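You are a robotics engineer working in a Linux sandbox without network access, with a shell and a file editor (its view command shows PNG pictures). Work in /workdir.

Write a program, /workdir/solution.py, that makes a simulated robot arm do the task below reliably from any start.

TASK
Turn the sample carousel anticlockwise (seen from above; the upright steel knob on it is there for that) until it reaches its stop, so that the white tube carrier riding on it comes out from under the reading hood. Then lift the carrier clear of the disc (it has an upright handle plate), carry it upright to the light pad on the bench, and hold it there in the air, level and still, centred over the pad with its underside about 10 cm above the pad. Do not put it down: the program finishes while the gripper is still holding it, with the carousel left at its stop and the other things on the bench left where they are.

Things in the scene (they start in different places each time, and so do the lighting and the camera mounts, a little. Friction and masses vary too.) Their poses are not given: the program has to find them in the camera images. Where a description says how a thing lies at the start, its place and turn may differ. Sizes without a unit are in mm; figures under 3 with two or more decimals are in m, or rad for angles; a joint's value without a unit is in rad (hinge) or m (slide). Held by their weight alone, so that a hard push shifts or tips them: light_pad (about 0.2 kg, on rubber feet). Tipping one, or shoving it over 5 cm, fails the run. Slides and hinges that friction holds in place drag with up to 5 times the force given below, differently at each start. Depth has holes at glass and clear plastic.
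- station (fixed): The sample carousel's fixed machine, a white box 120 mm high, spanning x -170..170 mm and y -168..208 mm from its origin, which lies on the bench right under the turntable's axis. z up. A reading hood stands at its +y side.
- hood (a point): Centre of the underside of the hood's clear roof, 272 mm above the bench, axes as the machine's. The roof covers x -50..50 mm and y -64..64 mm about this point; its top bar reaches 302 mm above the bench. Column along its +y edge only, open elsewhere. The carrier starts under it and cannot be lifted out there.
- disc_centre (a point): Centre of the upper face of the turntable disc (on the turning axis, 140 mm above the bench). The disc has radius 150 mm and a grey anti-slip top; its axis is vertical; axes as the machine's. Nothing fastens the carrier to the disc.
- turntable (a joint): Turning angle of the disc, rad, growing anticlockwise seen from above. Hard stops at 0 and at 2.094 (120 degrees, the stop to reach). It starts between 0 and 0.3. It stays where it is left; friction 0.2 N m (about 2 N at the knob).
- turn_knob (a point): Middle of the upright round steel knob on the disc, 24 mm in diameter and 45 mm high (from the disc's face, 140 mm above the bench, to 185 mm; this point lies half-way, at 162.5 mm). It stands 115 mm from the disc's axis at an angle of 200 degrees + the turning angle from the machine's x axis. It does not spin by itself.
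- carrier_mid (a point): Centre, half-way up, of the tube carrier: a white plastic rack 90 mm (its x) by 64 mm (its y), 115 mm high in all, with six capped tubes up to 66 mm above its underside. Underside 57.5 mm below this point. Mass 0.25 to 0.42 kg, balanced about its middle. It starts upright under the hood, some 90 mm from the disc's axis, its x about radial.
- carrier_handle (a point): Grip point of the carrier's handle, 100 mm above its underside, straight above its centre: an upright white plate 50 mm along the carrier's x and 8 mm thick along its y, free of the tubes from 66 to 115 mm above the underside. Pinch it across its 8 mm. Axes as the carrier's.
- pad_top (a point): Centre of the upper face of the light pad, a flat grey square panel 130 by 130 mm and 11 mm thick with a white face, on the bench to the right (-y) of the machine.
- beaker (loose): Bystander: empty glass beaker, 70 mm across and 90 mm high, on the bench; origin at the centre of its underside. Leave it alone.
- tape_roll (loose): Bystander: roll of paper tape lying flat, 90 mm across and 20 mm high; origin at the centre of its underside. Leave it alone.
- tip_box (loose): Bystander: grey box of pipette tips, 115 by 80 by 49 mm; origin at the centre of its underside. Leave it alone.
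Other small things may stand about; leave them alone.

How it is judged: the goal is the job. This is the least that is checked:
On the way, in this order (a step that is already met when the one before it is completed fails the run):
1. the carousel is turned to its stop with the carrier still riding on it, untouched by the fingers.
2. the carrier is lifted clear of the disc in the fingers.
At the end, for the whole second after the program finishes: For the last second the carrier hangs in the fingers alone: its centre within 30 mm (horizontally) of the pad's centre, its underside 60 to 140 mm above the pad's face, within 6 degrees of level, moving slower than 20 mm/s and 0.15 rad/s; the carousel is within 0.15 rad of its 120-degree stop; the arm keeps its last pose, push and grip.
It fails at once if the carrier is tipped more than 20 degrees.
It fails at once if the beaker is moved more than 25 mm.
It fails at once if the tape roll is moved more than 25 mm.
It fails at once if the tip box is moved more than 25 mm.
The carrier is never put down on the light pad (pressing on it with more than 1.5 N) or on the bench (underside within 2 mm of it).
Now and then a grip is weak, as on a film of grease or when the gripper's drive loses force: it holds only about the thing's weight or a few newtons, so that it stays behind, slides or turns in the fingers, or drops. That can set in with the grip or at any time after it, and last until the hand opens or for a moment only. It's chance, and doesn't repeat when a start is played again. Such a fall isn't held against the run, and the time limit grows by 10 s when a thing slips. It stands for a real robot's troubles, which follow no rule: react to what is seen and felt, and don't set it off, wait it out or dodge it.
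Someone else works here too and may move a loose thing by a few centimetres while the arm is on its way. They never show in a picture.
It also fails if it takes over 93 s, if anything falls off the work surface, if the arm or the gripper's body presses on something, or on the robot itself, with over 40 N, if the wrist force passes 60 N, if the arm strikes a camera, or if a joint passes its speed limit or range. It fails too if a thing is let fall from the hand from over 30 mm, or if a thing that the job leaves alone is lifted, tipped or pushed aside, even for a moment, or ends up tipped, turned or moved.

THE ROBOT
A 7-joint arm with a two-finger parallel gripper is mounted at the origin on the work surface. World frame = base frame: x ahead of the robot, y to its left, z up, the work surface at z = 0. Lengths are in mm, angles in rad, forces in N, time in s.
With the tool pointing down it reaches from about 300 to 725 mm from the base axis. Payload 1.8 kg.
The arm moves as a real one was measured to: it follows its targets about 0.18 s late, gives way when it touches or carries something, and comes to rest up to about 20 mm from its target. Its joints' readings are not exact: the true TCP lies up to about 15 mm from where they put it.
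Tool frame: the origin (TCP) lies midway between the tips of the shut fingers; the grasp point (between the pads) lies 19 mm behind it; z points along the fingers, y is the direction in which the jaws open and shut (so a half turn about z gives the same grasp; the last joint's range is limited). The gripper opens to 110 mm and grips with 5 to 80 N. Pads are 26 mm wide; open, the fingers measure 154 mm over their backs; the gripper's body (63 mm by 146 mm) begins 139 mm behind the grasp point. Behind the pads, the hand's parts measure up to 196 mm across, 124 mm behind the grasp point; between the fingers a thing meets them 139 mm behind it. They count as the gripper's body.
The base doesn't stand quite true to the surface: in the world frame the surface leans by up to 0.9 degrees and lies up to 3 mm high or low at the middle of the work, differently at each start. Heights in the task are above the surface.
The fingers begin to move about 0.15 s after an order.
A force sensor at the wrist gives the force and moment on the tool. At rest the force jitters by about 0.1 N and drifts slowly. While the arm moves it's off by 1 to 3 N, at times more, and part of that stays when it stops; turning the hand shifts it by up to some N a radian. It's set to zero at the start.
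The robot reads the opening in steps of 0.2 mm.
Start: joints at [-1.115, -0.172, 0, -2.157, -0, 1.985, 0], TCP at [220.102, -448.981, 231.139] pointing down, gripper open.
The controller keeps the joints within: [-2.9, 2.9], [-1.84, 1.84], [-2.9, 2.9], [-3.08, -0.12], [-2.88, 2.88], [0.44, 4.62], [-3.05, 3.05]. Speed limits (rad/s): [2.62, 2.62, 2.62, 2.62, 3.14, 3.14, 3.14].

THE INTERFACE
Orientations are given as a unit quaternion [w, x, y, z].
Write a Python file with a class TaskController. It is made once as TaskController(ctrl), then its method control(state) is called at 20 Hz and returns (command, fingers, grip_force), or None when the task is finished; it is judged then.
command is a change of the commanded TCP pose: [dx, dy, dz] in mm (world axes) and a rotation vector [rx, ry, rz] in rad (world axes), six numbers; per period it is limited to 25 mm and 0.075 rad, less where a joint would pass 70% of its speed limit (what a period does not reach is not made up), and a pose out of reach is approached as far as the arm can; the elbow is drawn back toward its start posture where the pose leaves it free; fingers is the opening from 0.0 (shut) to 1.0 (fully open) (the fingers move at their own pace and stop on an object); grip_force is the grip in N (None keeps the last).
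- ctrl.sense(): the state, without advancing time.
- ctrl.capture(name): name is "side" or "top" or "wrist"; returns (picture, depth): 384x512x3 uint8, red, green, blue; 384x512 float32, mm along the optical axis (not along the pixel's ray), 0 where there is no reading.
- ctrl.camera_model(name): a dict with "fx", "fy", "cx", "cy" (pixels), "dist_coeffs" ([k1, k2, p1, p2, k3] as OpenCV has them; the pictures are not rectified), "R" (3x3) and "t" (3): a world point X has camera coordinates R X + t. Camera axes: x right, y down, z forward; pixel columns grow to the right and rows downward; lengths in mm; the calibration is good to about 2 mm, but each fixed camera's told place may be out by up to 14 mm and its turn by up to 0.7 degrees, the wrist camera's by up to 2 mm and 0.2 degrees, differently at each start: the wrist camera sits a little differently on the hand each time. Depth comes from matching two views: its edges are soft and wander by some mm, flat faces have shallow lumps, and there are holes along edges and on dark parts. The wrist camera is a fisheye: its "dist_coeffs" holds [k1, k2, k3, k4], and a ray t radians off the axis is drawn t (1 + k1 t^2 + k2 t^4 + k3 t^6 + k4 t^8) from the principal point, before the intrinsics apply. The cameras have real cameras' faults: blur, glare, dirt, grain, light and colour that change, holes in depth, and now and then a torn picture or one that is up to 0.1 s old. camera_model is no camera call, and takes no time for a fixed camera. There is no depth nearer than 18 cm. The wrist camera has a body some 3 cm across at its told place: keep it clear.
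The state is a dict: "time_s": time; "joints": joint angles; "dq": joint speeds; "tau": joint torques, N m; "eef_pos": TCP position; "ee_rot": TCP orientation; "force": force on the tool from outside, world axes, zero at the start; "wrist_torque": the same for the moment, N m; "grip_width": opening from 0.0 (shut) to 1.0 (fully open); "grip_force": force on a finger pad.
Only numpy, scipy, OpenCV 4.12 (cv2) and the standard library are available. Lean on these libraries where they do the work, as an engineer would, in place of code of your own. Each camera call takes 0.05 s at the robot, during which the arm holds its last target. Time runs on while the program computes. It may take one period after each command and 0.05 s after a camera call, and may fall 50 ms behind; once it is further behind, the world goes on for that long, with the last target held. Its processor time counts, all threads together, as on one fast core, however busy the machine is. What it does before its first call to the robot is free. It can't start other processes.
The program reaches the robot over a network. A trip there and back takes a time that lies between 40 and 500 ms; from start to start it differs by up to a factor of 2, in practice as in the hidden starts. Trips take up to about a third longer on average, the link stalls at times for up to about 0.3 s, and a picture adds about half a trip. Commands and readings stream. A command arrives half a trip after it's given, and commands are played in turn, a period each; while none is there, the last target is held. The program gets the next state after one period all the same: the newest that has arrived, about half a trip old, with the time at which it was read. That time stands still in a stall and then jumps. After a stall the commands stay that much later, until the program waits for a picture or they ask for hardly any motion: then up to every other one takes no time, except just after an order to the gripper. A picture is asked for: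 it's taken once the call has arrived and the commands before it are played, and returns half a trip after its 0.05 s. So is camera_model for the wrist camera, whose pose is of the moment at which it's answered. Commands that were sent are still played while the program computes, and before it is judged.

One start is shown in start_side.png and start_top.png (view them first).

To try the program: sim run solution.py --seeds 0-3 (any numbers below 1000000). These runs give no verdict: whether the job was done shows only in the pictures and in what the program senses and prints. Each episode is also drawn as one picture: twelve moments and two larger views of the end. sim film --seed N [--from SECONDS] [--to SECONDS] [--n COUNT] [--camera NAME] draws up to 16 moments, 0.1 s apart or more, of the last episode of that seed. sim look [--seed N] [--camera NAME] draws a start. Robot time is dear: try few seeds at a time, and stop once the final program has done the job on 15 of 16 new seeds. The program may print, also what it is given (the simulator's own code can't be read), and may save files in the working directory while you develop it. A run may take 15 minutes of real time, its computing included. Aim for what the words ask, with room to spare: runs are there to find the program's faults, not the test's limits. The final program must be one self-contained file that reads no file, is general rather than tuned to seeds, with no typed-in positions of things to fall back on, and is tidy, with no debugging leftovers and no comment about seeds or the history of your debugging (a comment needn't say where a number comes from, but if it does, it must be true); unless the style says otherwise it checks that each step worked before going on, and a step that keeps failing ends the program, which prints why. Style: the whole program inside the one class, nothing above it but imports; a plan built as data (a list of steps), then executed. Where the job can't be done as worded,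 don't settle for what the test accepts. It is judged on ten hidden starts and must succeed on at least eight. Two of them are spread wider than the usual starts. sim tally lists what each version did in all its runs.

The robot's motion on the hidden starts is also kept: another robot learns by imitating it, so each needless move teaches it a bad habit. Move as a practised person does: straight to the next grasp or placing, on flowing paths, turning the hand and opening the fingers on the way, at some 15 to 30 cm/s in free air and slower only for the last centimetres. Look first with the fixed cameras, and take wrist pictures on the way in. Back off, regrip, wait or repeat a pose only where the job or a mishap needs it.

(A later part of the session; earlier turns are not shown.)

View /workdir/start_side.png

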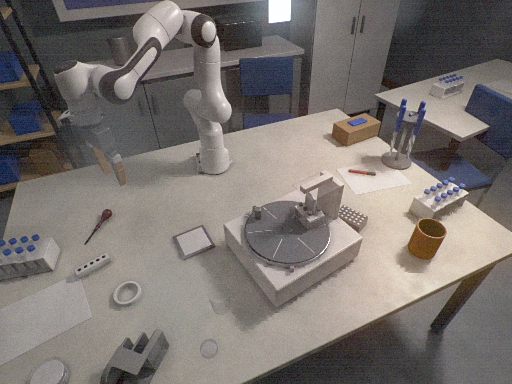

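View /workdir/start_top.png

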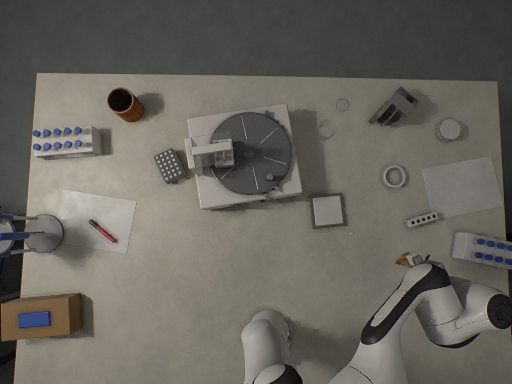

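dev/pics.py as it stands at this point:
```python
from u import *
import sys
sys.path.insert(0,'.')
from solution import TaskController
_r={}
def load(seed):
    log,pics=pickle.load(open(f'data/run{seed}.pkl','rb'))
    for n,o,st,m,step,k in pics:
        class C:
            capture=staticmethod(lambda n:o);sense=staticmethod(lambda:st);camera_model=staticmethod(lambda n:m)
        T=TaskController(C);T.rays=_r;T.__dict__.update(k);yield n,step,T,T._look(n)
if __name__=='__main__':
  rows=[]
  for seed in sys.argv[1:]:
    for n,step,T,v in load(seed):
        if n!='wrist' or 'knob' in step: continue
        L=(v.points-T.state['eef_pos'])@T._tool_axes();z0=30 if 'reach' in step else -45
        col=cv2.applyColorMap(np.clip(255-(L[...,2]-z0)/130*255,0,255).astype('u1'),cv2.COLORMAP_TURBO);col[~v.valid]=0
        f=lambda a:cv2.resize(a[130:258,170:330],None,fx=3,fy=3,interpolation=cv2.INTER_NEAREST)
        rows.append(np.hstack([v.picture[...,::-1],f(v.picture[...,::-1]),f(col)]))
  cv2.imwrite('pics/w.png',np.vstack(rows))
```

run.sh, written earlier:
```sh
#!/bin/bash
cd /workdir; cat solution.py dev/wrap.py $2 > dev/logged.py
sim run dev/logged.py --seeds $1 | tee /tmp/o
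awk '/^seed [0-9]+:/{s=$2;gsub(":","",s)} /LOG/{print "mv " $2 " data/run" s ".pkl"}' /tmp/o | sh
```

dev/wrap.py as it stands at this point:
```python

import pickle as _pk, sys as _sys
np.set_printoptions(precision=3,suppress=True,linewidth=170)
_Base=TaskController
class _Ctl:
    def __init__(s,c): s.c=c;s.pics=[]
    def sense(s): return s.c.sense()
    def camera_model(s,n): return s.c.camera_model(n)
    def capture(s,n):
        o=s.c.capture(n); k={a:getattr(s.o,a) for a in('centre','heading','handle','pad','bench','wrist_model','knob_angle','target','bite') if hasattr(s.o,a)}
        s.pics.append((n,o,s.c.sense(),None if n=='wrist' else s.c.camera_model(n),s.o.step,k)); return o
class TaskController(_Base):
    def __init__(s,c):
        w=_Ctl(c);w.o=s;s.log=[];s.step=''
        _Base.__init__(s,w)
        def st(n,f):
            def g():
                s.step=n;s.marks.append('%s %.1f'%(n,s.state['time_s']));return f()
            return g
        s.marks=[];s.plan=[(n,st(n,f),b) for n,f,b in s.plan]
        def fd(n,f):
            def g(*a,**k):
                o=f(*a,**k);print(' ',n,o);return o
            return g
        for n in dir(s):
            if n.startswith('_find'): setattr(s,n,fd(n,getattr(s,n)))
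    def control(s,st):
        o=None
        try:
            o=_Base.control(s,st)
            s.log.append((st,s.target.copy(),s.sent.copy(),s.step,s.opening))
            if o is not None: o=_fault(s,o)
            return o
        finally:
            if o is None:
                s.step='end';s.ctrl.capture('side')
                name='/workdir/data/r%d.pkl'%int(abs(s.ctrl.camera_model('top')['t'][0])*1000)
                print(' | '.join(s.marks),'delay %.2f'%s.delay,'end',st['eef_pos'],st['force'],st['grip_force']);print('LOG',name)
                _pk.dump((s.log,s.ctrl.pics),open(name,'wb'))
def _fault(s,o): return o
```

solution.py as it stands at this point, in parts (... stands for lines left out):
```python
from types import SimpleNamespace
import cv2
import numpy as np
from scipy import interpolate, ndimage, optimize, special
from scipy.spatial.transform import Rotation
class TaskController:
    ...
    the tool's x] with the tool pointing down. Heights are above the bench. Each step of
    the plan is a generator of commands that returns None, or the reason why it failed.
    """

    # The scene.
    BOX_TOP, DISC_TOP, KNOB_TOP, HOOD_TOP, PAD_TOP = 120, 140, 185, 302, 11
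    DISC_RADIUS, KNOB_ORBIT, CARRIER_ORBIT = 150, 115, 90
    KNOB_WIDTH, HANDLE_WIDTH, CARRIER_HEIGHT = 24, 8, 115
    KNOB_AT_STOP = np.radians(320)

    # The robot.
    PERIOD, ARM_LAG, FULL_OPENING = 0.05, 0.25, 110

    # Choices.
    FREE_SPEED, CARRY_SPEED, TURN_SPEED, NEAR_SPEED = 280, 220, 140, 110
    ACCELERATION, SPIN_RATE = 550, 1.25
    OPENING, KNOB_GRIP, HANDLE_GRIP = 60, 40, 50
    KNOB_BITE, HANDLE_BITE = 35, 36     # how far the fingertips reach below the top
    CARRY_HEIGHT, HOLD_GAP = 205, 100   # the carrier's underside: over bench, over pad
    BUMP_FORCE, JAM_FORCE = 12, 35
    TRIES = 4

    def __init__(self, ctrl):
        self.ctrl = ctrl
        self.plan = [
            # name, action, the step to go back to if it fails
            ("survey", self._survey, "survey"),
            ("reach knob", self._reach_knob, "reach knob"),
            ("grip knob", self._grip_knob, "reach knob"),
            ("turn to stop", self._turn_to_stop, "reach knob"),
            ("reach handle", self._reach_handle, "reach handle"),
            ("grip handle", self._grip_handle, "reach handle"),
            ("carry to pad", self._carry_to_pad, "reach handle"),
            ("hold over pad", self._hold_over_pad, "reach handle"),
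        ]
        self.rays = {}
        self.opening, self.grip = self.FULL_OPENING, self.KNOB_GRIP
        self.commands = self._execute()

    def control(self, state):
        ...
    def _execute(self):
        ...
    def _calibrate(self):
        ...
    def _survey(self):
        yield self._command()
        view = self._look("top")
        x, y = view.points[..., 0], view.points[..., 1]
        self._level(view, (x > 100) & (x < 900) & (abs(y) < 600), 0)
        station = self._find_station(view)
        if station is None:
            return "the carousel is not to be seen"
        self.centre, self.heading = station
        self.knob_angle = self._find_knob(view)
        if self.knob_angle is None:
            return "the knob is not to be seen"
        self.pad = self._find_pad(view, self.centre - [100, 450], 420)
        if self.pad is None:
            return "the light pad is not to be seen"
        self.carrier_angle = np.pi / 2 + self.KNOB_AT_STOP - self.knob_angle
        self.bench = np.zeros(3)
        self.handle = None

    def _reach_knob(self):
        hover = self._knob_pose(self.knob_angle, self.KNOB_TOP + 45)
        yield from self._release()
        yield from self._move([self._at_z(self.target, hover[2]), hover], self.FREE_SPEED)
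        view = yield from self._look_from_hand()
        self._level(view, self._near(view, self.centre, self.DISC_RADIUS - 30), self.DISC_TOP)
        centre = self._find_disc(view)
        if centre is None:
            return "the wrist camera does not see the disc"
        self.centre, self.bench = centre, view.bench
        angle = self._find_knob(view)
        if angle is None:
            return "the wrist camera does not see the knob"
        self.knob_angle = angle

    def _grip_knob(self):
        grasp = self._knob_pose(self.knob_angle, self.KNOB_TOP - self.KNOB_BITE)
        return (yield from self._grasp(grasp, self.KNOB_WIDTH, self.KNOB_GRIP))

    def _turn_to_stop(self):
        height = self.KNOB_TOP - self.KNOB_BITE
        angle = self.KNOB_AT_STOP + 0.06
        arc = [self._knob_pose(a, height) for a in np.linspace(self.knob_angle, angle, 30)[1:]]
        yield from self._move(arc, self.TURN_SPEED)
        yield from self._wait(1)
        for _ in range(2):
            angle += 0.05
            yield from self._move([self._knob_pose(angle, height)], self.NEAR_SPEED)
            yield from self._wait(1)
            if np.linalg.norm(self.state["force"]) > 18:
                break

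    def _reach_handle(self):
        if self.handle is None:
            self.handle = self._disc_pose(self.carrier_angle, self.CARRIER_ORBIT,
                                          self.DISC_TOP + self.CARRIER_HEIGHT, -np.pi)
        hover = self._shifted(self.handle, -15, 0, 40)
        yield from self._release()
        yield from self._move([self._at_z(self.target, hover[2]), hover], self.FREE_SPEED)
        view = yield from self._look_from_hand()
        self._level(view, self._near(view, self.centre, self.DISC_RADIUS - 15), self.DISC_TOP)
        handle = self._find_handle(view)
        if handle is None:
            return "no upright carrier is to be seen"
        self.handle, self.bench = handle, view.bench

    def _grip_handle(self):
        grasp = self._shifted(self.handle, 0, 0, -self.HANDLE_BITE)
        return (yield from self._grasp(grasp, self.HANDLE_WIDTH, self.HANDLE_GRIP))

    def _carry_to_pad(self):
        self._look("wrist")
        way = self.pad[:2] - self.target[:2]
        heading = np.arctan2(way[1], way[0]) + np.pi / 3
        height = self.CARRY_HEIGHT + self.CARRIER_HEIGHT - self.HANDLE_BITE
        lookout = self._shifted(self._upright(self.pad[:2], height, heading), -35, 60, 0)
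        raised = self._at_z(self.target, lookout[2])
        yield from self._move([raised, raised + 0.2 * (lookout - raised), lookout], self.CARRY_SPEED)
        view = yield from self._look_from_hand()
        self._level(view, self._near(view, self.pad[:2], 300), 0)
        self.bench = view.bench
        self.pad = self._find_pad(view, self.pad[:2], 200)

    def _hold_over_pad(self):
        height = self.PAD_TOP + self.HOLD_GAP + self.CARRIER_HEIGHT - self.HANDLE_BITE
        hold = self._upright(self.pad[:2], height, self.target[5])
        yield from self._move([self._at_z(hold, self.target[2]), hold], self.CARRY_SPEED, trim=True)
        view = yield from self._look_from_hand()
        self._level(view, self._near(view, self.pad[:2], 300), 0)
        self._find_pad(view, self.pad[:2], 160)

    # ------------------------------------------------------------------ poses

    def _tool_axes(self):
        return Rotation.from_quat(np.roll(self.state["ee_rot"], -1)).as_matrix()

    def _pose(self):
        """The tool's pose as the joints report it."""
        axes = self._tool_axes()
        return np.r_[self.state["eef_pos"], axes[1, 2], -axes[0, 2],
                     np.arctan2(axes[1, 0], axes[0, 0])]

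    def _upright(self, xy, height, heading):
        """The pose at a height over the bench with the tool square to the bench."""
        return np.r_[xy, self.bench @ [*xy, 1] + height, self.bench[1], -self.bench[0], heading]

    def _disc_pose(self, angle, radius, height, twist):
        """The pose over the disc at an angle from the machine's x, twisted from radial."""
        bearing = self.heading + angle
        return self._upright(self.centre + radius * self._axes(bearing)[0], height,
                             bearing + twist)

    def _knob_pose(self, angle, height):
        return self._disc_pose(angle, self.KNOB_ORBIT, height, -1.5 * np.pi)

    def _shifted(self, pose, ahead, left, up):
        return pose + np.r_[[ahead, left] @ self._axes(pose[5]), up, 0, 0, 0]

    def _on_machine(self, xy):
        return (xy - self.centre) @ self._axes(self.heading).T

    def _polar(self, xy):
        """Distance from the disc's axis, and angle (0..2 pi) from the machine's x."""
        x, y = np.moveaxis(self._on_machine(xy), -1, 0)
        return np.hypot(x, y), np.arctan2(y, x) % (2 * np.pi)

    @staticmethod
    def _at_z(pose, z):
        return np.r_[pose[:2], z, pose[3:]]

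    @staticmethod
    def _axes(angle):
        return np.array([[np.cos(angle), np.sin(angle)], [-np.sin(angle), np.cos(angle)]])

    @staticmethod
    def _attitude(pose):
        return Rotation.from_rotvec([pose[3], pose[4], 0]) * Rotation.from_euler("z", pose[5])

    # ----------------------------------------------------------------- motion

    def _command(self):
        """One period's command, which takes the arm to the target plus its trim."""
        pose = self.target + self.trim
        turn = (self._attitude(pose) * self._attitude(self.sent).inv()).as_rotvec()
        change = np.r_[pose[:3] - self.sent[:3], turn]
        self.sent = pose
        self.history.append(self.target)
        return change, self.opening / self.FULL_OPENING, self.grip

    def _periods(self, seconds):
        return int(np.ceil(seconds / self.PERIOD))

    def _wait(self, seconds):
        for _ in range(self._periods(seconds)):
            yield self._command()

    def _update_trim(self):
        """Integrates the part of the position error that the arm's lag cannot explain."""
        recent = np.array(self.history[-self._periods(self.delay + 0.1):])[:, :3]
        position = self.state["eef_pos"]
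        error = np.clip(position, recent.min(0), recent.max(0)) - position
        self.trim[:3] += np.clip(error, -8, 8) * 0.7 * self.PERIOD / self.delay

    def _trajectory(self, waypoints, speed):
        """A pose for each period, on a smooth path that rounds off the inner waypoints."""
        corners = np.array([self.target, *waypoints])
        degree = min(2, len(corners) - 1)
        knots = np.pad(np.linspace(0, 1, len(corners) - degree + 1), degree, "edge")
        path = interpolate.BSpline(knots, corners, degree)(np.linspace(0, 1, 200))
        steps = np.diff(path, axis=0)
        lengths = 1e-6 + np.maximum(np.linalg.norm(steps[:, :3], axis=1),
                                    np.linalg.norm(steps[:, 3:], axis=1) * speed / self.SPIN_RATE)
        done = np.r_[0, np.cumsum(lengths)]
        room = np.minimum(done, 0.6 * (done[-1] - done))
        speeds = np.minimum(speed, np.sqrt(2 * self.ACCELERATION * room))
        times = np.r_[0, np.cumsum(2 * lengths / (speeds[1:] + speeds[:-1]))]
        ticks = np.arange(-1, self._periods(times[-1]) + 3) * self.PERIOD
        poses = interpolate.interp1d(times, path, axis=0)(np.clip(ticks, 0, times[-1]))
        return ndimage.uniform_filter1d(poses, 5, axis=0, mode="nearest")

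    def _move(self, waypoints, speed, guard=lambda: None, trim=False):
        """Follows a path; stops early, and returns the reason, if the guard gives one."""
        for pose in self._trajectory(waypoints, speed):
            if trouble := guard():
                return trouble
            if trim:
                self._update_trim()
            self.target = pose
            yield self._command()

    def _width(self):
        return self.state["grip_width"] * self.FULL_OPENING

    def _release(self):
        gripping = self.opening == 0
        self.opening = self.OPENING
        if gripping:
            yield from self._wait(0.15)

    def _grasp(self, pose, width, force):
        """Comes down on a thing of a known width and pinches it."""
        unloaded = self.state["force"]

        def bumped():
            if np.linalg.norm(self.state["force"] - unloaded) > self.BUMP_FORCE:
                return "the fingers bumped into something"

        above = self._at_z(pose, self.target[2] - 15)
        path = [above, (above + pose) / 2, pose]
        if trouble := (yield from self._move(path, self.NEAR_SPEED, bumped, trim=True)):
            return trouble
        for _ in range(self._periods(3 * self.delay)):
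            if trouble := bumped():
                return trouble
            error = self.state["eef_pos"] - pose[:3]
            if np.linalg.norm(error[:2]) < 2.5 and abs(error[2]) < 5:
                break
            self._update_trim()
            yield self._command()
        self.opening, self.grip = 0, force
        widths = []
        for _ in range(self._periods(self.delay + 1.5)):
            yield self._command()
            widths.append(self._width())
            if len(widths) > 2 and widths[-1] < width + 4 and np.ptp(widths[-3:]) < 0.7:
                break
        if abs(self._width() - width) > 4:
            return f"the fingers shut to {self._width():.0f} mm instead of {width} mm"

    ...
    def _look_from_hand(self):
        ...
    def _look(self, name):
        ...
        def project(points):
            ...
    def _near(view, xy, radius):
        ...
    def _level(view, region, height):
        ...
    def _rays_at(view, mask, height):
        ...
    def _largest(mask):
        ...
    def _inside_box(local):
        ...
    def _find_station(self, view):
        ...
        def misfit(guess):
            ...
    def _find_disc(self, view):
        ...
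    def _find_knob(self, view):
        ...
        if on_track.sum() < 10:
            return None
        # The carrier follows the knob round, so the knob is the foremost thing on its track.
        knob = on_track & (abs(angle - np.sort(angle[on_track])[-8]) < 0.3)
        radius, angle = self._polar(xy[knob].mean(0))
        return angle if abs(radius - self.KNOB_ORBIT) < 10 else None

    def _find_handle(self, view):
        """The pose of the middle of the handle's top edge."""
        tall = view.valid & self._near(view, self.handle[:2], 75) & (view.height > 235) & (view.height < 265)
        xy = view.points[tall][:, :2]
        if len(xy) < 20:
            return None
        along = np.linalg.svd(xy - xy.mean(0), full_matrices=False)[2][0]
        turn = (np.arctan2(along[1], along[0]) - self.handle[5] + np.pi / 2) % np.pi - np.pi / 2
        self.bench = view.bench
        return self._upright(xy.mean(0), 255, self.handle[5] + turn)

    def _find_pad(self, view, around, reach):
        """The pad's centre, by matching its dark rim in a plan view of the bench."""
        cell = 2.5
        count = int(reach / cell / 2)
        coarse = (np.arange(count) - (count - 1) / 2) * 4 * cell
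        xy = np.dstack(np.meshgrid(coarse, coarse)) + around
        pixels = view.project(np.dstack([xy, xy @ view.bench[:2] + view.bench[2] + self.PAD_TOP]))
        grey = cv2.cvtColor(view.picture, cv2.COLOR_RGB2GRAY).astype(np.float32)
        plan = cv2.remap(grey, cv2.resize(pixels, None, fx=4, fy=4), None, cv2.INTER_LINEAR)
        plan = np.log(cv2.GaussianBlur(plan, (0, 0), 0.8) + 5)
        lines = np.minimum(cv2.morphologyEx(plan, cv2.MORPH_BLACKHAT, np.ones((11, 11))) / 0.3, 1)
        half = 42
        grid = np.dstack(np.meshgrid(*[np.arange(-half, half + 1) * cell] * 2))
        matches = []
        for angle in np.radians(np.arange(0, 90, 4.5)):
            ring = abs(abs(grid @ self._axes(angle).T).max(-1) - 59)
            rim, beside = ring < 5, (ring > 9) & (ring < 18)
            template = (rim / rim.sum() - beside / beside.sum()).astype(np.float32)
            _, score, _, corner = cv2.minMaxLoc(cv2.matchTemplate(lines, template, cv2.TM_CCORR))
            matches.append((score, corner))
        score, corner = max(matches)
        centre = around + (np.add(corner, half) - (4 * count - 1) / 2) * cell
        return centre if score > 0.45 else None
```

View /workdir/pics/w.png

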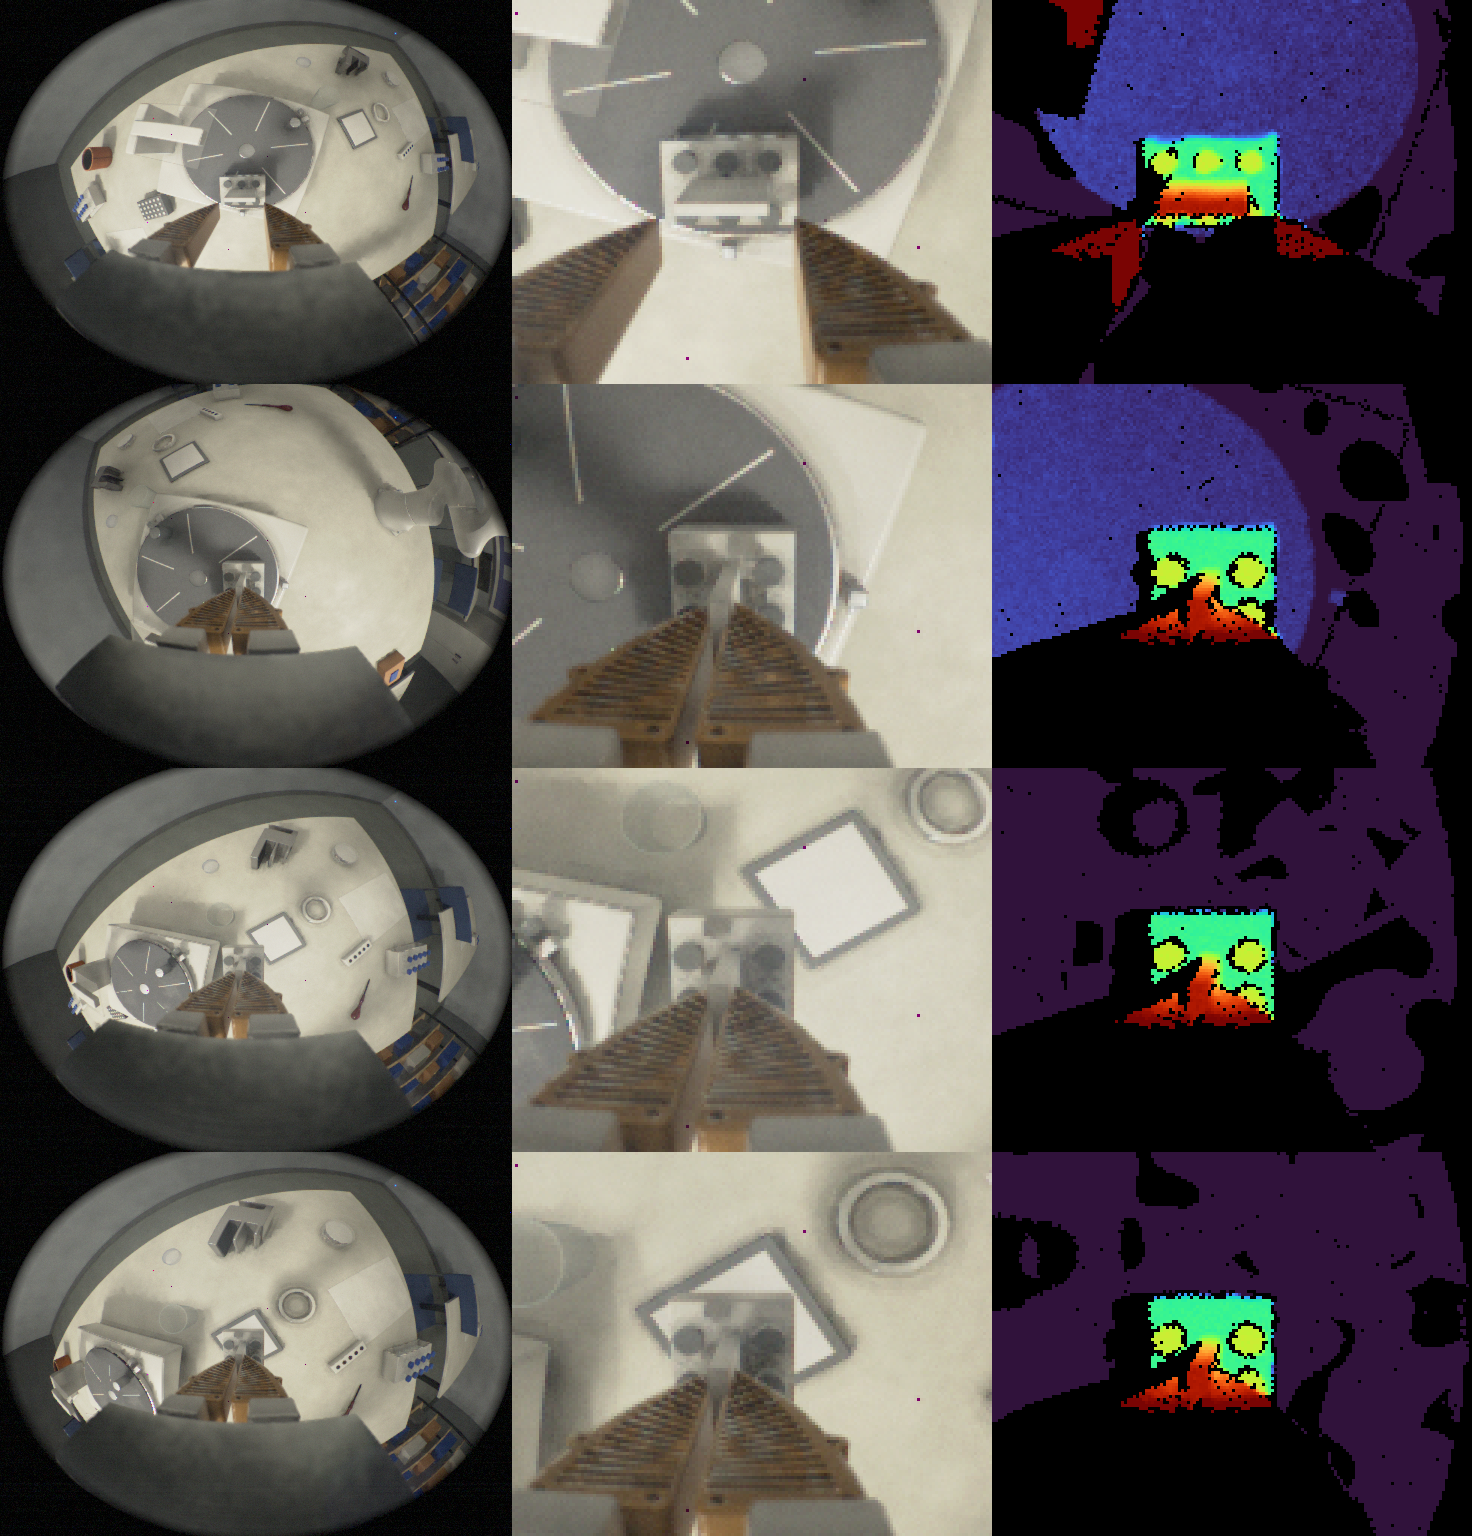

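```bash
cd /workdir; cat > dev/ih.py <<'E'
from pics import *
for seed in sys.argv[1:]:
  for n,step,T,v in load(seed):
    if n!='wrist' or 'knob' in step or 'reach' in step: continue
    L=((v.points-T.state['eef_pos'])@T._tool_axes())[v.valid]
    L=L[(abs(L[:,1])<45)&(L[:,0]>0)&(L[:,0]<80)&(L[:,2]>0)&(L[:,2]<90)]
    print(seed,step,np.histogram(L[:,2],np.arange(0,91,3))[0])
    z=np.median(L[(L[:,2]>25)&(L[:,2]<60),2]);Q=L[abs(L[:,2]-z)<4]
    print('  ',z,np.percentile(Q[:,0],[2,98]),np.percentile(Q[:,1],[2,98]),np.degrees(np.linalg.lstsq(np.c_[Q[:,:2],np.ones(len(Q))],Q[:,2],rcond=None)[0][:2]))
E
python3 dev/ih.py 0
```

View /workdir/pics/film_15_0.png

```text
0 carry to pad [  3   5   2  27 130  18   7   8   8  15  35 458  51  12   3   8   4   3   6   1   5  10   7  10  11 146 914  39   5   2]
   34.669770167427544 [ 2.674 41.224] [-30.499  30.118] [2.292 0.493]
0 carry to pad [  3   4   4  22 128  16  12   3   9  18  33 458  46   3   5   8   5   5   2   1   1   0   1   1   2   1   3   1   0   0]
   34.70615111759753 [ 2.642 41.174] [-30.522  28.697] [1.883 0.18 ]
0 hold over pad [  2   3   3  28 128  11   7   7   9  16  27 453  48   7   9   2   2   1   7   3   2   0   2   1   0   2   0   0   0   1]
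   34.78342950715271 [ 2.722 41.192] [-30.601  28.706] [1.869 0.078]
```

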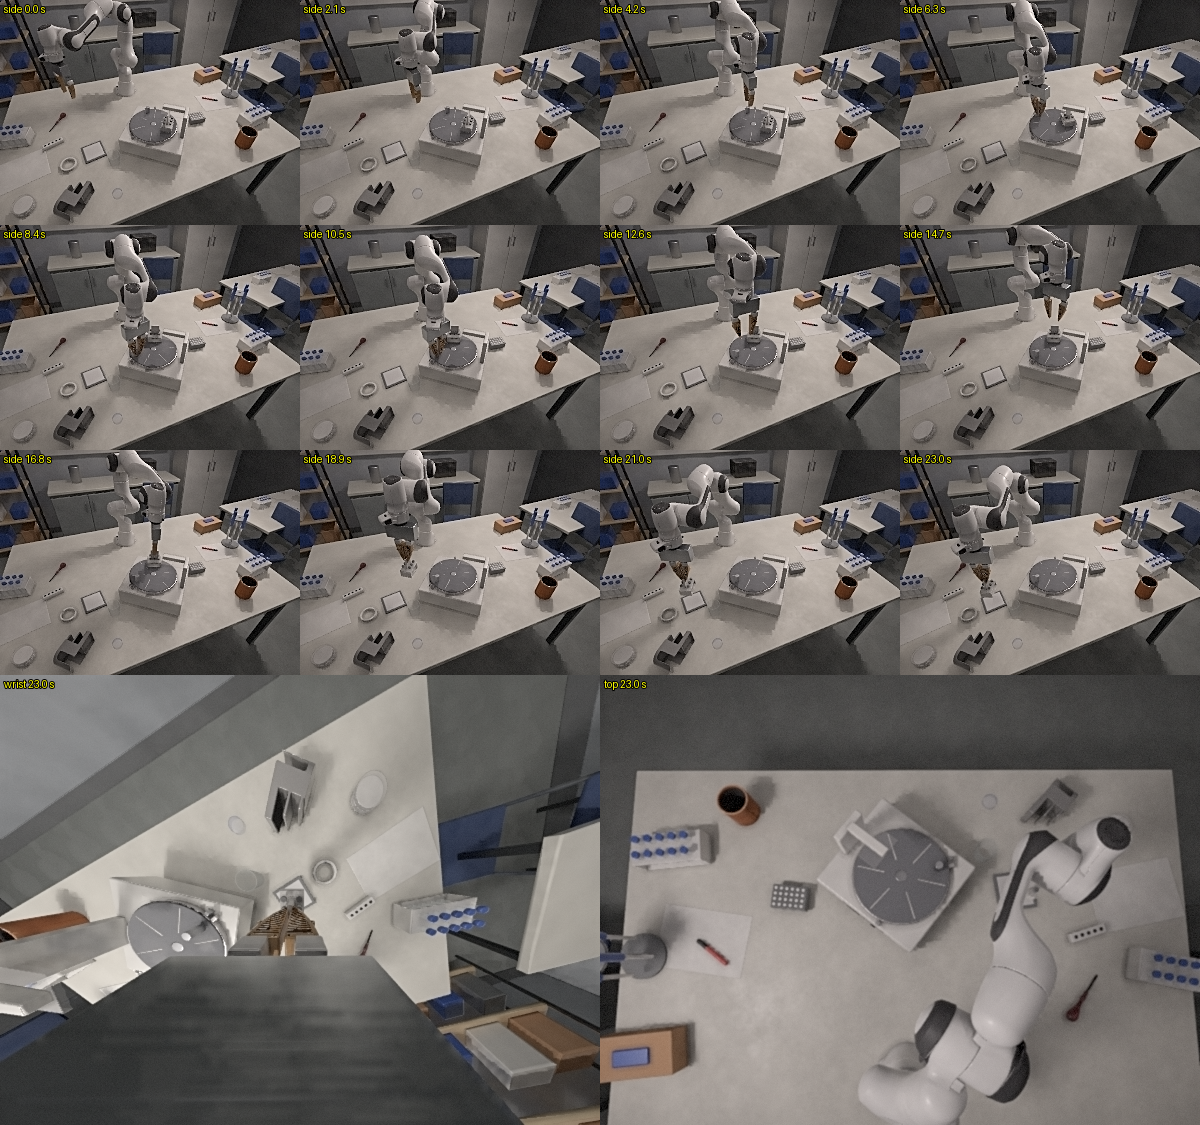

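```bash
cd /workdir; grep -c "_find_deck" solution.py; cat > dev/ed.py <<'E'
import re
class Ed:
    def __init__(s): s.t=open('/workdir/solution.py').read()
    def rep(s,a,b):
        assert s.t.count(a)==1,(a,s.t.count(a)); s.t=s.t.replace(a,b)
    def span(s,a,b,new):
        i=s.t.index(a);j=s.t.index(b,i+1); s.t=s.t[:i]+new+s.t[j:]
    def save(s): open('/workdir/solution.py','w').write(s.t)
E
cat > /tmp/e1.py <<'E'
import sys;sys.path.insert(0,'/workdir/dev')
from ed import Ed
e=Ed()
e.rep("KNOB_WIDTH, HANDLE_WIDTH, CARRIER_HEIGHT = 24, 8, 115","KNOB_WIDTH, HANDLE_WIDTH = 24, 8\n    CARRIER_HEIGHT, DECK_HEIGHT, DECK_HALF_LENGTH = 115, 45, 45     # deck: the rack's top face")
e.rep("60, 40, 50","60, 50, 50")
e.rep("205, 100 ","215, 100 ")
e.rep("BUMP_FORCE, JAM_FORCE = 12, 35","BUMP_FORCE, JAM_FORCE = 8, 30")
e.rep("""        self.carrier_angle = np.pi / 2 + self.KNOB_AT_STOP - self.knob_angle
        self.bench = np.zeros(3)
        self.handle = None
""","""        self.carrier_at_stop = np.pi / 2 + self.KNOB_AT_STOP - self.knob_angle
""")
e.rep("        self.rays = {}\n","        self.rays = {}\n        self.bench = np.zeros(3)    # the bench's z is this times [x, y, 1]\n        self.handle = None\n")
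e.rep("""        hover = self._knob_pose(self.knob_angle, self.KNOB_TOP + 45)
        yield from self._release()
        yield from self._move([self._at_z(self.target, hover[2]), hover], self.FREE_SPEED)
""","""        yield from self._reach(self._knob_pose(self.knob_angle, self.KNOB_TOP + 45))
""")
e.span("    def _turn_to_stop","    # ------------------------------------------------------------------ poses",'''    def _turn_to_stop(self):
        """Leads the knob round, then presses on slowly until the stop holds the soft arm back."""
        height, overrun = self.KNOB_TOP - self.KNOB_BITE, 60
        arc = [self._knob_pose(angle, height)
               for angle in np.arange(self.knob_angle + 0.06, self.KNOB_AT_STOP, 0.06)]
        stop = self._knob_pose(self.KNOB_AT_STOP, height)
        beyond = [self._shifted(stop, ahead, 0, 0) for ahead in np.linspace(6, overrun, 10)]
        creep = (overrun - 10, 20 / (0.3 + self.delay))
        gripped, trail, creeping = self._width(), [], 0
        trouble = "the stop was not felt"
        for pose in self._trajectory(arc + beyond, self.TURN_SPEED, creep):
            self.target = pose
            yield self._command()
            if self._width() < gripped - 5:
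                self.knob_angle -= 0.1
                return "the knob slipped out of the fingers"
            now = self.state["time_s"]
            self.knob_angle = self._polar(self.state["eef_pos"][:2])[1]
            trail.append((now, self.knob_angle))
            advance = self.KNOB_ORBIT * (self.knob_angle - np.interp(now - 0.3, *zip(*trail)))
            if advance < 0.6 and now > trail[0][0] + self.delay + 0.8:
                if abs(self.knob_angle - self.KNOB_AT_STOP) < 0.12:
                    trouble = None
                    break
            if np.linalg.norm(self.state["force"]) > self.JAM_FORCE:
                trouble = "the carousel jammed"
                break
        yield from self._move([self._knob_pose(self.knob_angle + 0.05, height)], self.FREE_SPEED,
                              open_after=0)
        return trouble

    def _reach_handle(self):
        if self.handle is None:
            self.handle = self._disc_pose(self.carrier_at_stop, self.CARRIER_ORBIT,
                                          self.DISC_TOP + self.CARRIER_HEIGHT)
        standoff = np.array([-15, 0, 40])
        for _ in range(3):
            expected = self.handle
            yield from self._reach(self._shifted(expected, *standoff))
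            view = yield from self._look_from_hand()
            if self._support(expected[:2]):
                self._level(view, self._near(view, self.centre, self.DISC_RADIUS - 15), self.DISC_TOP)
            else:
                self._level(view, self._near(view, expected, 250), 0)
            handle = self._find_handle(view)
            if handle is None:
                standoff += [-40, 0, 30]
                continue
            self.handle, self.bench = handle, view.bench
            if np.linalg.norm(handle[:3] - self.target[:3]) < 70:
                return None
            standoff = np.array([-15, 0, 40])
        return "no upright carrier is to be seen"

    def _grip_handle(self):
        grasp = self._shifted(self.handle, 0, 0, -self.HANDLE_BITE)
        if trouble := (yield from self._grasp(grasp, self.HANDLE_WIDTH, self.HANDLE_GRIP)):
            return trouble
        self.seat = self.deck = self._find_deck(self._look("wrist"))
        if self.seat is None or abs(self.seat.front - self.DECK_HALF_LENGTH) > 12:
            return "the grip is not on the middle of the handle"

    def _carry_to_pad(self):
        """Lifts the carrier and takes it to just short of the pad, where the pad is in view."""
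        way = self.pad - self.target[:2]
        distance = np.linalg.norm(way)
        heading = self.target[5]
        if distance > 100:
            bearing = self._wrapped(np.arctan2(way[1], way[0]) - heading, 2 * np.pi)
            heading += bearing - np.clip(bearing, -0.8, 0.5)
        route = self._on_machine(np.linspace(self.target[:2], self.pad, 20))
        over_machine = self._inside_box(route).max() > -70
        underside = self.CARRY_HEIGHT if over_machine else self.PAD_TOP + self.HOLD_GAP
        lookout = self._holding(self.pad - way * min(1, 50 / distance), underside, heading)
        raised = self._at_z(self.target, lookout[2])
        path = [raised, raised + 0.25 * (lookout - raised), lookout]
        if trouble := (yield from self._move(path, self.CARRY_SPEED, self._dropped)):
            return trouble
        return (yield from self._inspect_load())

    def _hold_over_pad(self):
        for attempt in range(self.TRIES):
            shortfall = self.target[:3] - self.state["eef_pos"]
            self.trim[:3] += shortfall * ([0.7, 0.7, 0.7] if attempt else [0.3, 0.3, 0.7])
            hold = self._holding(self.pad, self.PAD_TOP + self.HOLD_GAP, self.target[5])
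            path = [self._at_z(hold, max(hold[2], self.target[2])), hold]
            if trouble := (yield from self._move(path, self.CARRY_SPEED, self._dropped)):
                return trouble
            before = self.deck
            if trouble := (yield from self._inspect_load()):
                return trouble
            hold = self._holding(self.pad, self.PAD_TOP + self.HOLD_GAP, self.target[5])
            error = self.state["eef_pos"] - hold[:3]
            steady = abs(self.deck.depth - before.depth) < 1.5
            if np.linalg.norm(error[:2]) < 12 and abs(error[2]) < 15 and steady:
                return None
        yield from self._put_back()
        return "the carrier does not come to rest over the pad"

    # --------------------------------------------------------- watching the load

    def _dropped(self):
        """Guard while carrying: notes where to look for the carrier if it leaves the fingers."""
        if self._width() > 0.35 * self.HANDLE_WIDTH:
            return None
        self.handle = self._upright(self.state["eef_pos"][:2],
                                    self.DISC_TOP + self.CARRIER_HEIGHT, self.target[5])
        return "the carrier slipped out of the fingers"

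    def _inspect_load(self):
        """Checks that the carrier still sits in the fingers as gripped, and finds the pad anew."""
        view = yield from self._look_from_hand()
        deck = self._find_deck(view)
        if not self._seated(deck) and not self._dropped():
            view = self._look("wrist")
            deck = self._find_deck(view)
        if trouble := self._dropped():
            return trouble
        if not self._seated(deck):
            return (yield from self._put_back()) or "the carrier shifted in the fingers"
        self._level(view, self._near(view, self.pad, 300), 0)
        self.deck, self.bench = deck, view.bench
        pad = self._find_pad(view, self.pad, 220)
        if pad is not None:
            self.pad = pad

    def _seated(self, deck):
        return (deck is not None and abs(deck.depth - self.seat.depth) < 20
                and abs(deck.pitch - self.seat.pitch) < np.radians(3.5))

    def _put_back(self):
        """Stands the carrier on its place on the disc, to grip it afresh."""
        place = self._disc_pose(self.carrier_at_stop, self.CARRIER_ORBIT, 0)
        above = self._holding(place[:2], self.CARRY_HEIGHT + 20, place[5])
        raised = self._at_z(self.target, above[2])
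        path = [raised, raised + 0.2 * (above - raised), above + 0.2 * (raised - above), above,
                self._holding(place[:2], self.DISC_TOP, place[5])]
        trouble = yield from self._move(path, self.CARRY_SPEED, self._dropped, creep=(40, 50))
        yield from self._wait(self.ARM_LAG)
        self.handle = self.handle if trouble else None
        return trouble

''')
e.rep('''        yield from self._move([self._knob_pose(self.knob_angle + 0.05, height)], self.FREE_SPEED,
                              open_after=0)
''','''        self.opening = self.OPENING
        for pose in np.linspace(self.target, self._knob_pose(self.knob_angle + 0.04, height), 5)[1:]:
            self.target = pose
            yield self._command()
''')
e.rep("gripped, trail, creeping = self._width(), [], 0","gripped, trail = self._width(), []")
e.span("    def _disc_pose","    def _shifted",'''    def _holding(self, xy, underside, heading):
        """The pose that has the held carrier's underside at a height over the bench."""
        return self._upright(xy, underside + self.DECK_HEIGHT + self.deck.depth, heading)

    def _disc_pose(self, angle, radius, height):
        """The pose at an angle from the machine's x, the tool's x pointing the way round."""
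        bearing = self.heading + angle
        return self._upright(self.centre + radius * self._axes(bearing)[0], height,
                             bearing - 1.5 * np.pi)

    def _knob_pose(self, angle, height):
        return self._disc_pose(angle, self.KNOB_ORBIT, height)

''')
e.rep("    @staticmethod\n    def _at_z",'''    def _support(self, xy):
        """The height of what a thing at a place would stand on: disc, box or bench."""
        local = self._on_machine(xy)
        return np.select([np.linalg.norm(local, axis=-1) < self.DISC_RADIUS, self._inside_box(local) > 0],
                         [self.DISC_TOP, self.BOX_TOP])

    @staticmethod
    def _wrapped(angle, period):
        return (angle + period / 2) % period - period / 2

    @staticmethod
    def _at_z''')
e.rep('''speed):
        """A pose for each period, on a smooth path that rounds off the inner waypoints."""''','''speed, creep):
        """A pose for each period, on a smooth path that rounds off the inner waypoints.

        creep is the length and the speed of a slow last stretch.
        """''')
e.rep('''        room = np.minimum(done, 0.6 * (done[-1] - done))
        speeds = np.minimum(speed, np.sqrt(2 * self.ACCELERATION * room))
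''','''        left = done[-1] - done
        squared = [2 * self.ACCELERATION * done, 2 * self.BRAKING * left,
                   2 * self.BRAKING * np.maximum(left - creep[0], 0) + creep[1] ** 2]
        speeds = np.minimum(speed, np.sqrt(np.min(squared, axis=0)))
''')
e.rep("ACCELERATION, SPIN_RATE = 550, 1.25","ACCELERATION, BRAKING, SPIN_RATE = 550, 350, 1.3")
e.rep("guard=lambda: None, trim=False):","guard=lambda: None, trim=False, creep=(0, 0)):")
e.rep("self._trajectory(waypoints, speed):","self._trajectory(waypoints, speed, creep):")
e.span("    def _release","    def _grasp",'''    def _reach(self, pose):
        """Opens the fingers, rises clear of what is between them and sweeps over to a pose."""
        gripping, self.opening = self.opening == 0, self.OPENING
        self.target, self.trim = self.sent, np.zeros(6)
        if gripping:
            yield from self._wait(0.2)
        if pose[2] > self.target[2]:
            corner = np.r_[self.target[:2], pose[2], (self.target[3:] + pose[3:]) / 2]
        else:
            corner = self._at_z(pose, self.target[2])
        yield from self._move([corner, pose], self.FREE_SPEED)

''')
e.rep('''        if abs(self._width() - width) > 4:
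''','''        if not 0.5 * width < self._width() < width + 4:
''')
e.span("    def _find_handle","    def _find_pad",'''    def _find_handle(self, view):
        """The pose of the middle of the handle's top edge: a short ridge with a deck below it."""
        near = view.valid & self._near(view, self.handle, 250)
        near &= view.points[..., 2] < self.state["eef_pos"][2] - 8
        xy, height = view.points[near][:, :2], view.height[near]
        tall = np.zeros_like(near)
        tall[near] = abs(height - self._support(xy) - self.CARRIER_HEIGHT) < 22
        labels = ndimage.label(cv2.dilate(tall.astype(np.uint8), np.ones((5, 5))))[0]
        labels = np.where(tall, labels, 0)[near]
        found = []
        for label in 1 + np.flatnonzero(np.bincount(labels)[1:] >= 25):
            top = np.percentile(height[labels == label], 80)
            ridge = xy[(labels == label) & (height > top - 8)]
            axes = np.linalg.svd(ridge - ridge.mean(0), full_matrices=False)[2]
            low, high = np.percentile(ridge @ axes.T, [2, 98], axis=0)
            middle, (length, width) = (low + high) / 2 @ axes, high - low
            below = (abs((xy - middle) @ axes.T) < [45, 32]).all(1)
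            deck = below & (abs(height - top + self.CARRIER_HEIGHT - self.DECK_HEIGHT) < 9)
            if 32 < length < 65 and width < 20 and deck.sum() > 60:
                top = np.median(height[deck]) + self.CARRIER_HEIGHT - self.DECK_HEIGHT
                found.append((middle, top, np.arctan2(axes[0, 1], axes[0, 0])))
        if not found:
            return None
        middle, top, along = min(found, key=lambda one: np.linalg.norm(one[0] - self.handle[:2]))
        heading = self.target[5] + self._wrapped(along - self.target[5], np.pi)
        twist = heading - np.arctan2(middle[1], middle[0])
        if abs(twist) > self.TWIST_LIMIT:
            heading -= np.pi * np.sign(twist)
        return middle, top, heading

    def _find_deck(self, view):
        """The held carrier's deck in the tool's axes: depth past the tips, front edge, pitch."""
        close = view.valid & self._near(view, self.state["eef_pos"], 85)
        points = (view.points[close] - self.state["eef_pos"]) @ self._tool_axes()
        points = points[(points[:, 0] > 0) & (abs(points[:, 1]) < 36) & (abs(points[:, 2] - 46) < 24)]
        if len(points) < 120:
            return None
        design, depth = np.c_[points[:, :2] - [25, 0], np.ones(len(points))], points[:, 2]
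        plane = np.array([0, 0, np.median(depth)])
        for tolerance in (6, 4, 2.5, 2):
            flat = abs(depth - design @ plane) < tolerance
            if flat.sum() < 80:
                return None
            plane = np.linalg.lstsq(design[flat], depth[flat], rcond=None)[0]
        return SimpleNamespace(depth=plane[2], front=np.percentile(points[flat, 0], 99),
                               pitch=np.arctan(plane[0]))

''')
e.rep('"""The pose of the middle of the handle\'s top edge: a short ridge with a deck below it."""','"""Place, height and heading of the handle\'s top edge: a short ridge above a deck."""')
e.rep('''            self.handle, self.bench = handle, view.bench
            if np.linalg.norm(handle[:3] - self.target[:3]) < 70:''','''            self.bench = view.bench
            self.handle = self._upright(*handle)
            if np.linalg.norm(self.handle[:3] - self.target[:3]) < 70:''')
e.rep("PERIOD, ARM_LAG, FULL_OPENING = 0.05, 0.25, 110","PERIOD, ARM_LAG, FULL_OPENING, TWIST_LIMIT = 0.05, 0.25, 110, 2.8")
e.save()
E
python3 /tmp/e1.py && sed -i "s/print(' ',n,o)/print(' ',n,np.array(list(vars(o).values())) if hasattr(o,'depth') else np.hstack(o) if isinstance(o,tuple) else o)/" dev/wrap.py && dev/run.sh 1-4; python3 dev/pics.py 1
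```

View /workdir/pics/w.png

```text
0
seed 1: ran (22.07 s, 0.1 s of it while the program computed)
  peaks (forces smoothed over 0.04 s; joint_speed as a share of its limit): {'wrist_N': 15.88, 'joint_speed': 0.42}
  printed:
      _find_station [595.224 212.584   0.493]
      _find_knob 3.6018866882434972
      _find_pad [ 333.974 -278.666]
      _find_disc [612.99  184.133]
      _find_knob 3.6079005577475307
      _find_handle [560.982 109.987 254.299  -0.615]
      _find_deck [33.334 44.801 -0.003]
      _find_deck [33.342 44.969  0.004]
      _find_pad [ 345.224 -319.916]
      _find_deck [33.331 44.736 -0.008]
      _find_pad [ 343.974 -316.166]
    Done: the carousel is at its stop and the carrier is held over the pad.
    survey 0.0 | reach knob 0.3 | grip knob 4.1 | turn to stop 6.5 | reach handle 10.4 | grip handle 13.4 | carry to pad 15.4 | hold over pad 18.6 delay 0.30 end [ 339.534 -320.225  196.377] [ 0.134 -0.106 -3.708] 49.99901089068089
    LOG /workdir/data/r58005.pkl
seed 2: ran (22.33 s, 0.1 s of it while the program computed)
  peaks (forces smoothed over 0.04 s; joint_speed as a share of its limit): {'wrist_N': 16.45, 'joint_speed': 0.47}
  printed:
      _find_station [654.789  96.583  -0.33 ]
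      _find_knob 3.6812735894420725
      _find_pad [ 411.039 -424.667]
      _find_disc [646.459  83.582]
      _find_knob 3.710609265250306
      _find_handle [561.836  82.622 253.881  -1.625]
      _find_deck [33.587 41.279  0.011]
      _find_deck [33.66  41.241  0.012]
      _find_pad [ 394.789 -450.917]
      _find_deck [33.697 41.202  0.005]
      _find_pad [ 393.539 -449.667]
    Done: the carousel is at its stop and the carrier is held over the pad.
    survey 0.1 | reach knob 0.3 | grip knob 3.9 | turn to stop 5.7 | reach handle 9.1 | grip handle 12.2 | carry to pad 15.0 | hold over pad 18.7 delay 0.30 end [ 395.85  -451.37   193.961] [-0.126 -0.001 -4.414] 49.996747157629216
    LOG /workdir/data/r14672.pkl
seed 3: ran (20.2 s, 0.09 s of it while the program computed)
  peaks (forces smoothed over 0.04 s; joint_speed as a share of its limit): {'wrist_N': 16.37, 'joint_speed': 0.45}; upsets: ['light_pad was moved 25 mm at 1.6 s']
  printed:
      _find_station [591.669  15.057  -0.32 ]
      _find_knob 3.48058917799995
      _find_pad [ 480.419 -241.193]
      _find_disc [594.647  11.818]
      _find_knob 3.5298003688208706
      _find_handle [506.313  -4.981 254.446  -1.359]
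      _find_deck [31.909 41.744  0.012]
      _find_deck [31.856 41.726  0.013]
      _find_pad [ 469.169 -232.443]
      _find_deck [31.889 41.749  0.015]
      _find_pad [ 467.919 -231.193]
    Done: the carousel is at its stop and the carrier is held over the pad.
    survey 0.0 | reach knob 0.3 | grip knob 3.6 | turn to stop 5.4 | reach handle 8.9 | grip handle 11.8 | carry to pad 14.6 | hold over pad 16.9 delay 0.30 end [ 471.702 -231.904  189.616] [ 0.256  0.028 -3.627] 49.9992806946608
    LOG /workdir/data/r31142.pkl
seed 4: ran (22.47 s, 0.1 s of it while the program computed)
  peaks (forces smoothed over 0.04 s; joint_speed as a share of its limit): {'wrist_N': 16.08, 'joint_speed': 0.45}
  printed:
      _find_station [522.536  88.331  -0.161]
      _find_knob 3.672877686851455
      _find_pad [ 441.286 -320.419]
      _find_disc [535.198  75.52 ]
      _find_knob 3.7060619296024355
      _find_handle [448.596  55.324 254.537  -1.295]
      _find_deck [32.829 41.522  0.018]
      _find_deck [32.917 41.672  0.013]
      _find_pad [ 455.036 -346.669]
      _find_deck [32.805 41.496  0.015]
      _find_pad [ 453.786 -345.419]
    Done: the carousel is at its stop and the carrier is held over the pad.
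    survey 0.1 | reach knob 0.3 | grip knob 3.6 | turn to stop 6.4 | reach handle 10.1 | grip handle 13.3 | carry to pad 16.1 | hold over pad 19.1 delay 0.30 end [ 457.989 -348.133  199.324] [-0.137 -0.008 -3.35 ] 49.99182881294473
    LOG /workdir/data/r43039.pkl
seed 1 drawn, picture: /workdir/pics/film_19_1.png
seed 2 drawn, picture: /workdir/pics/film_19_2.png
seed 3 drawn, picture: /workdir/pics/film_19_3.png
seed 4 drawn, picture: /workdir/pics/film_19_4.png
4 run
```

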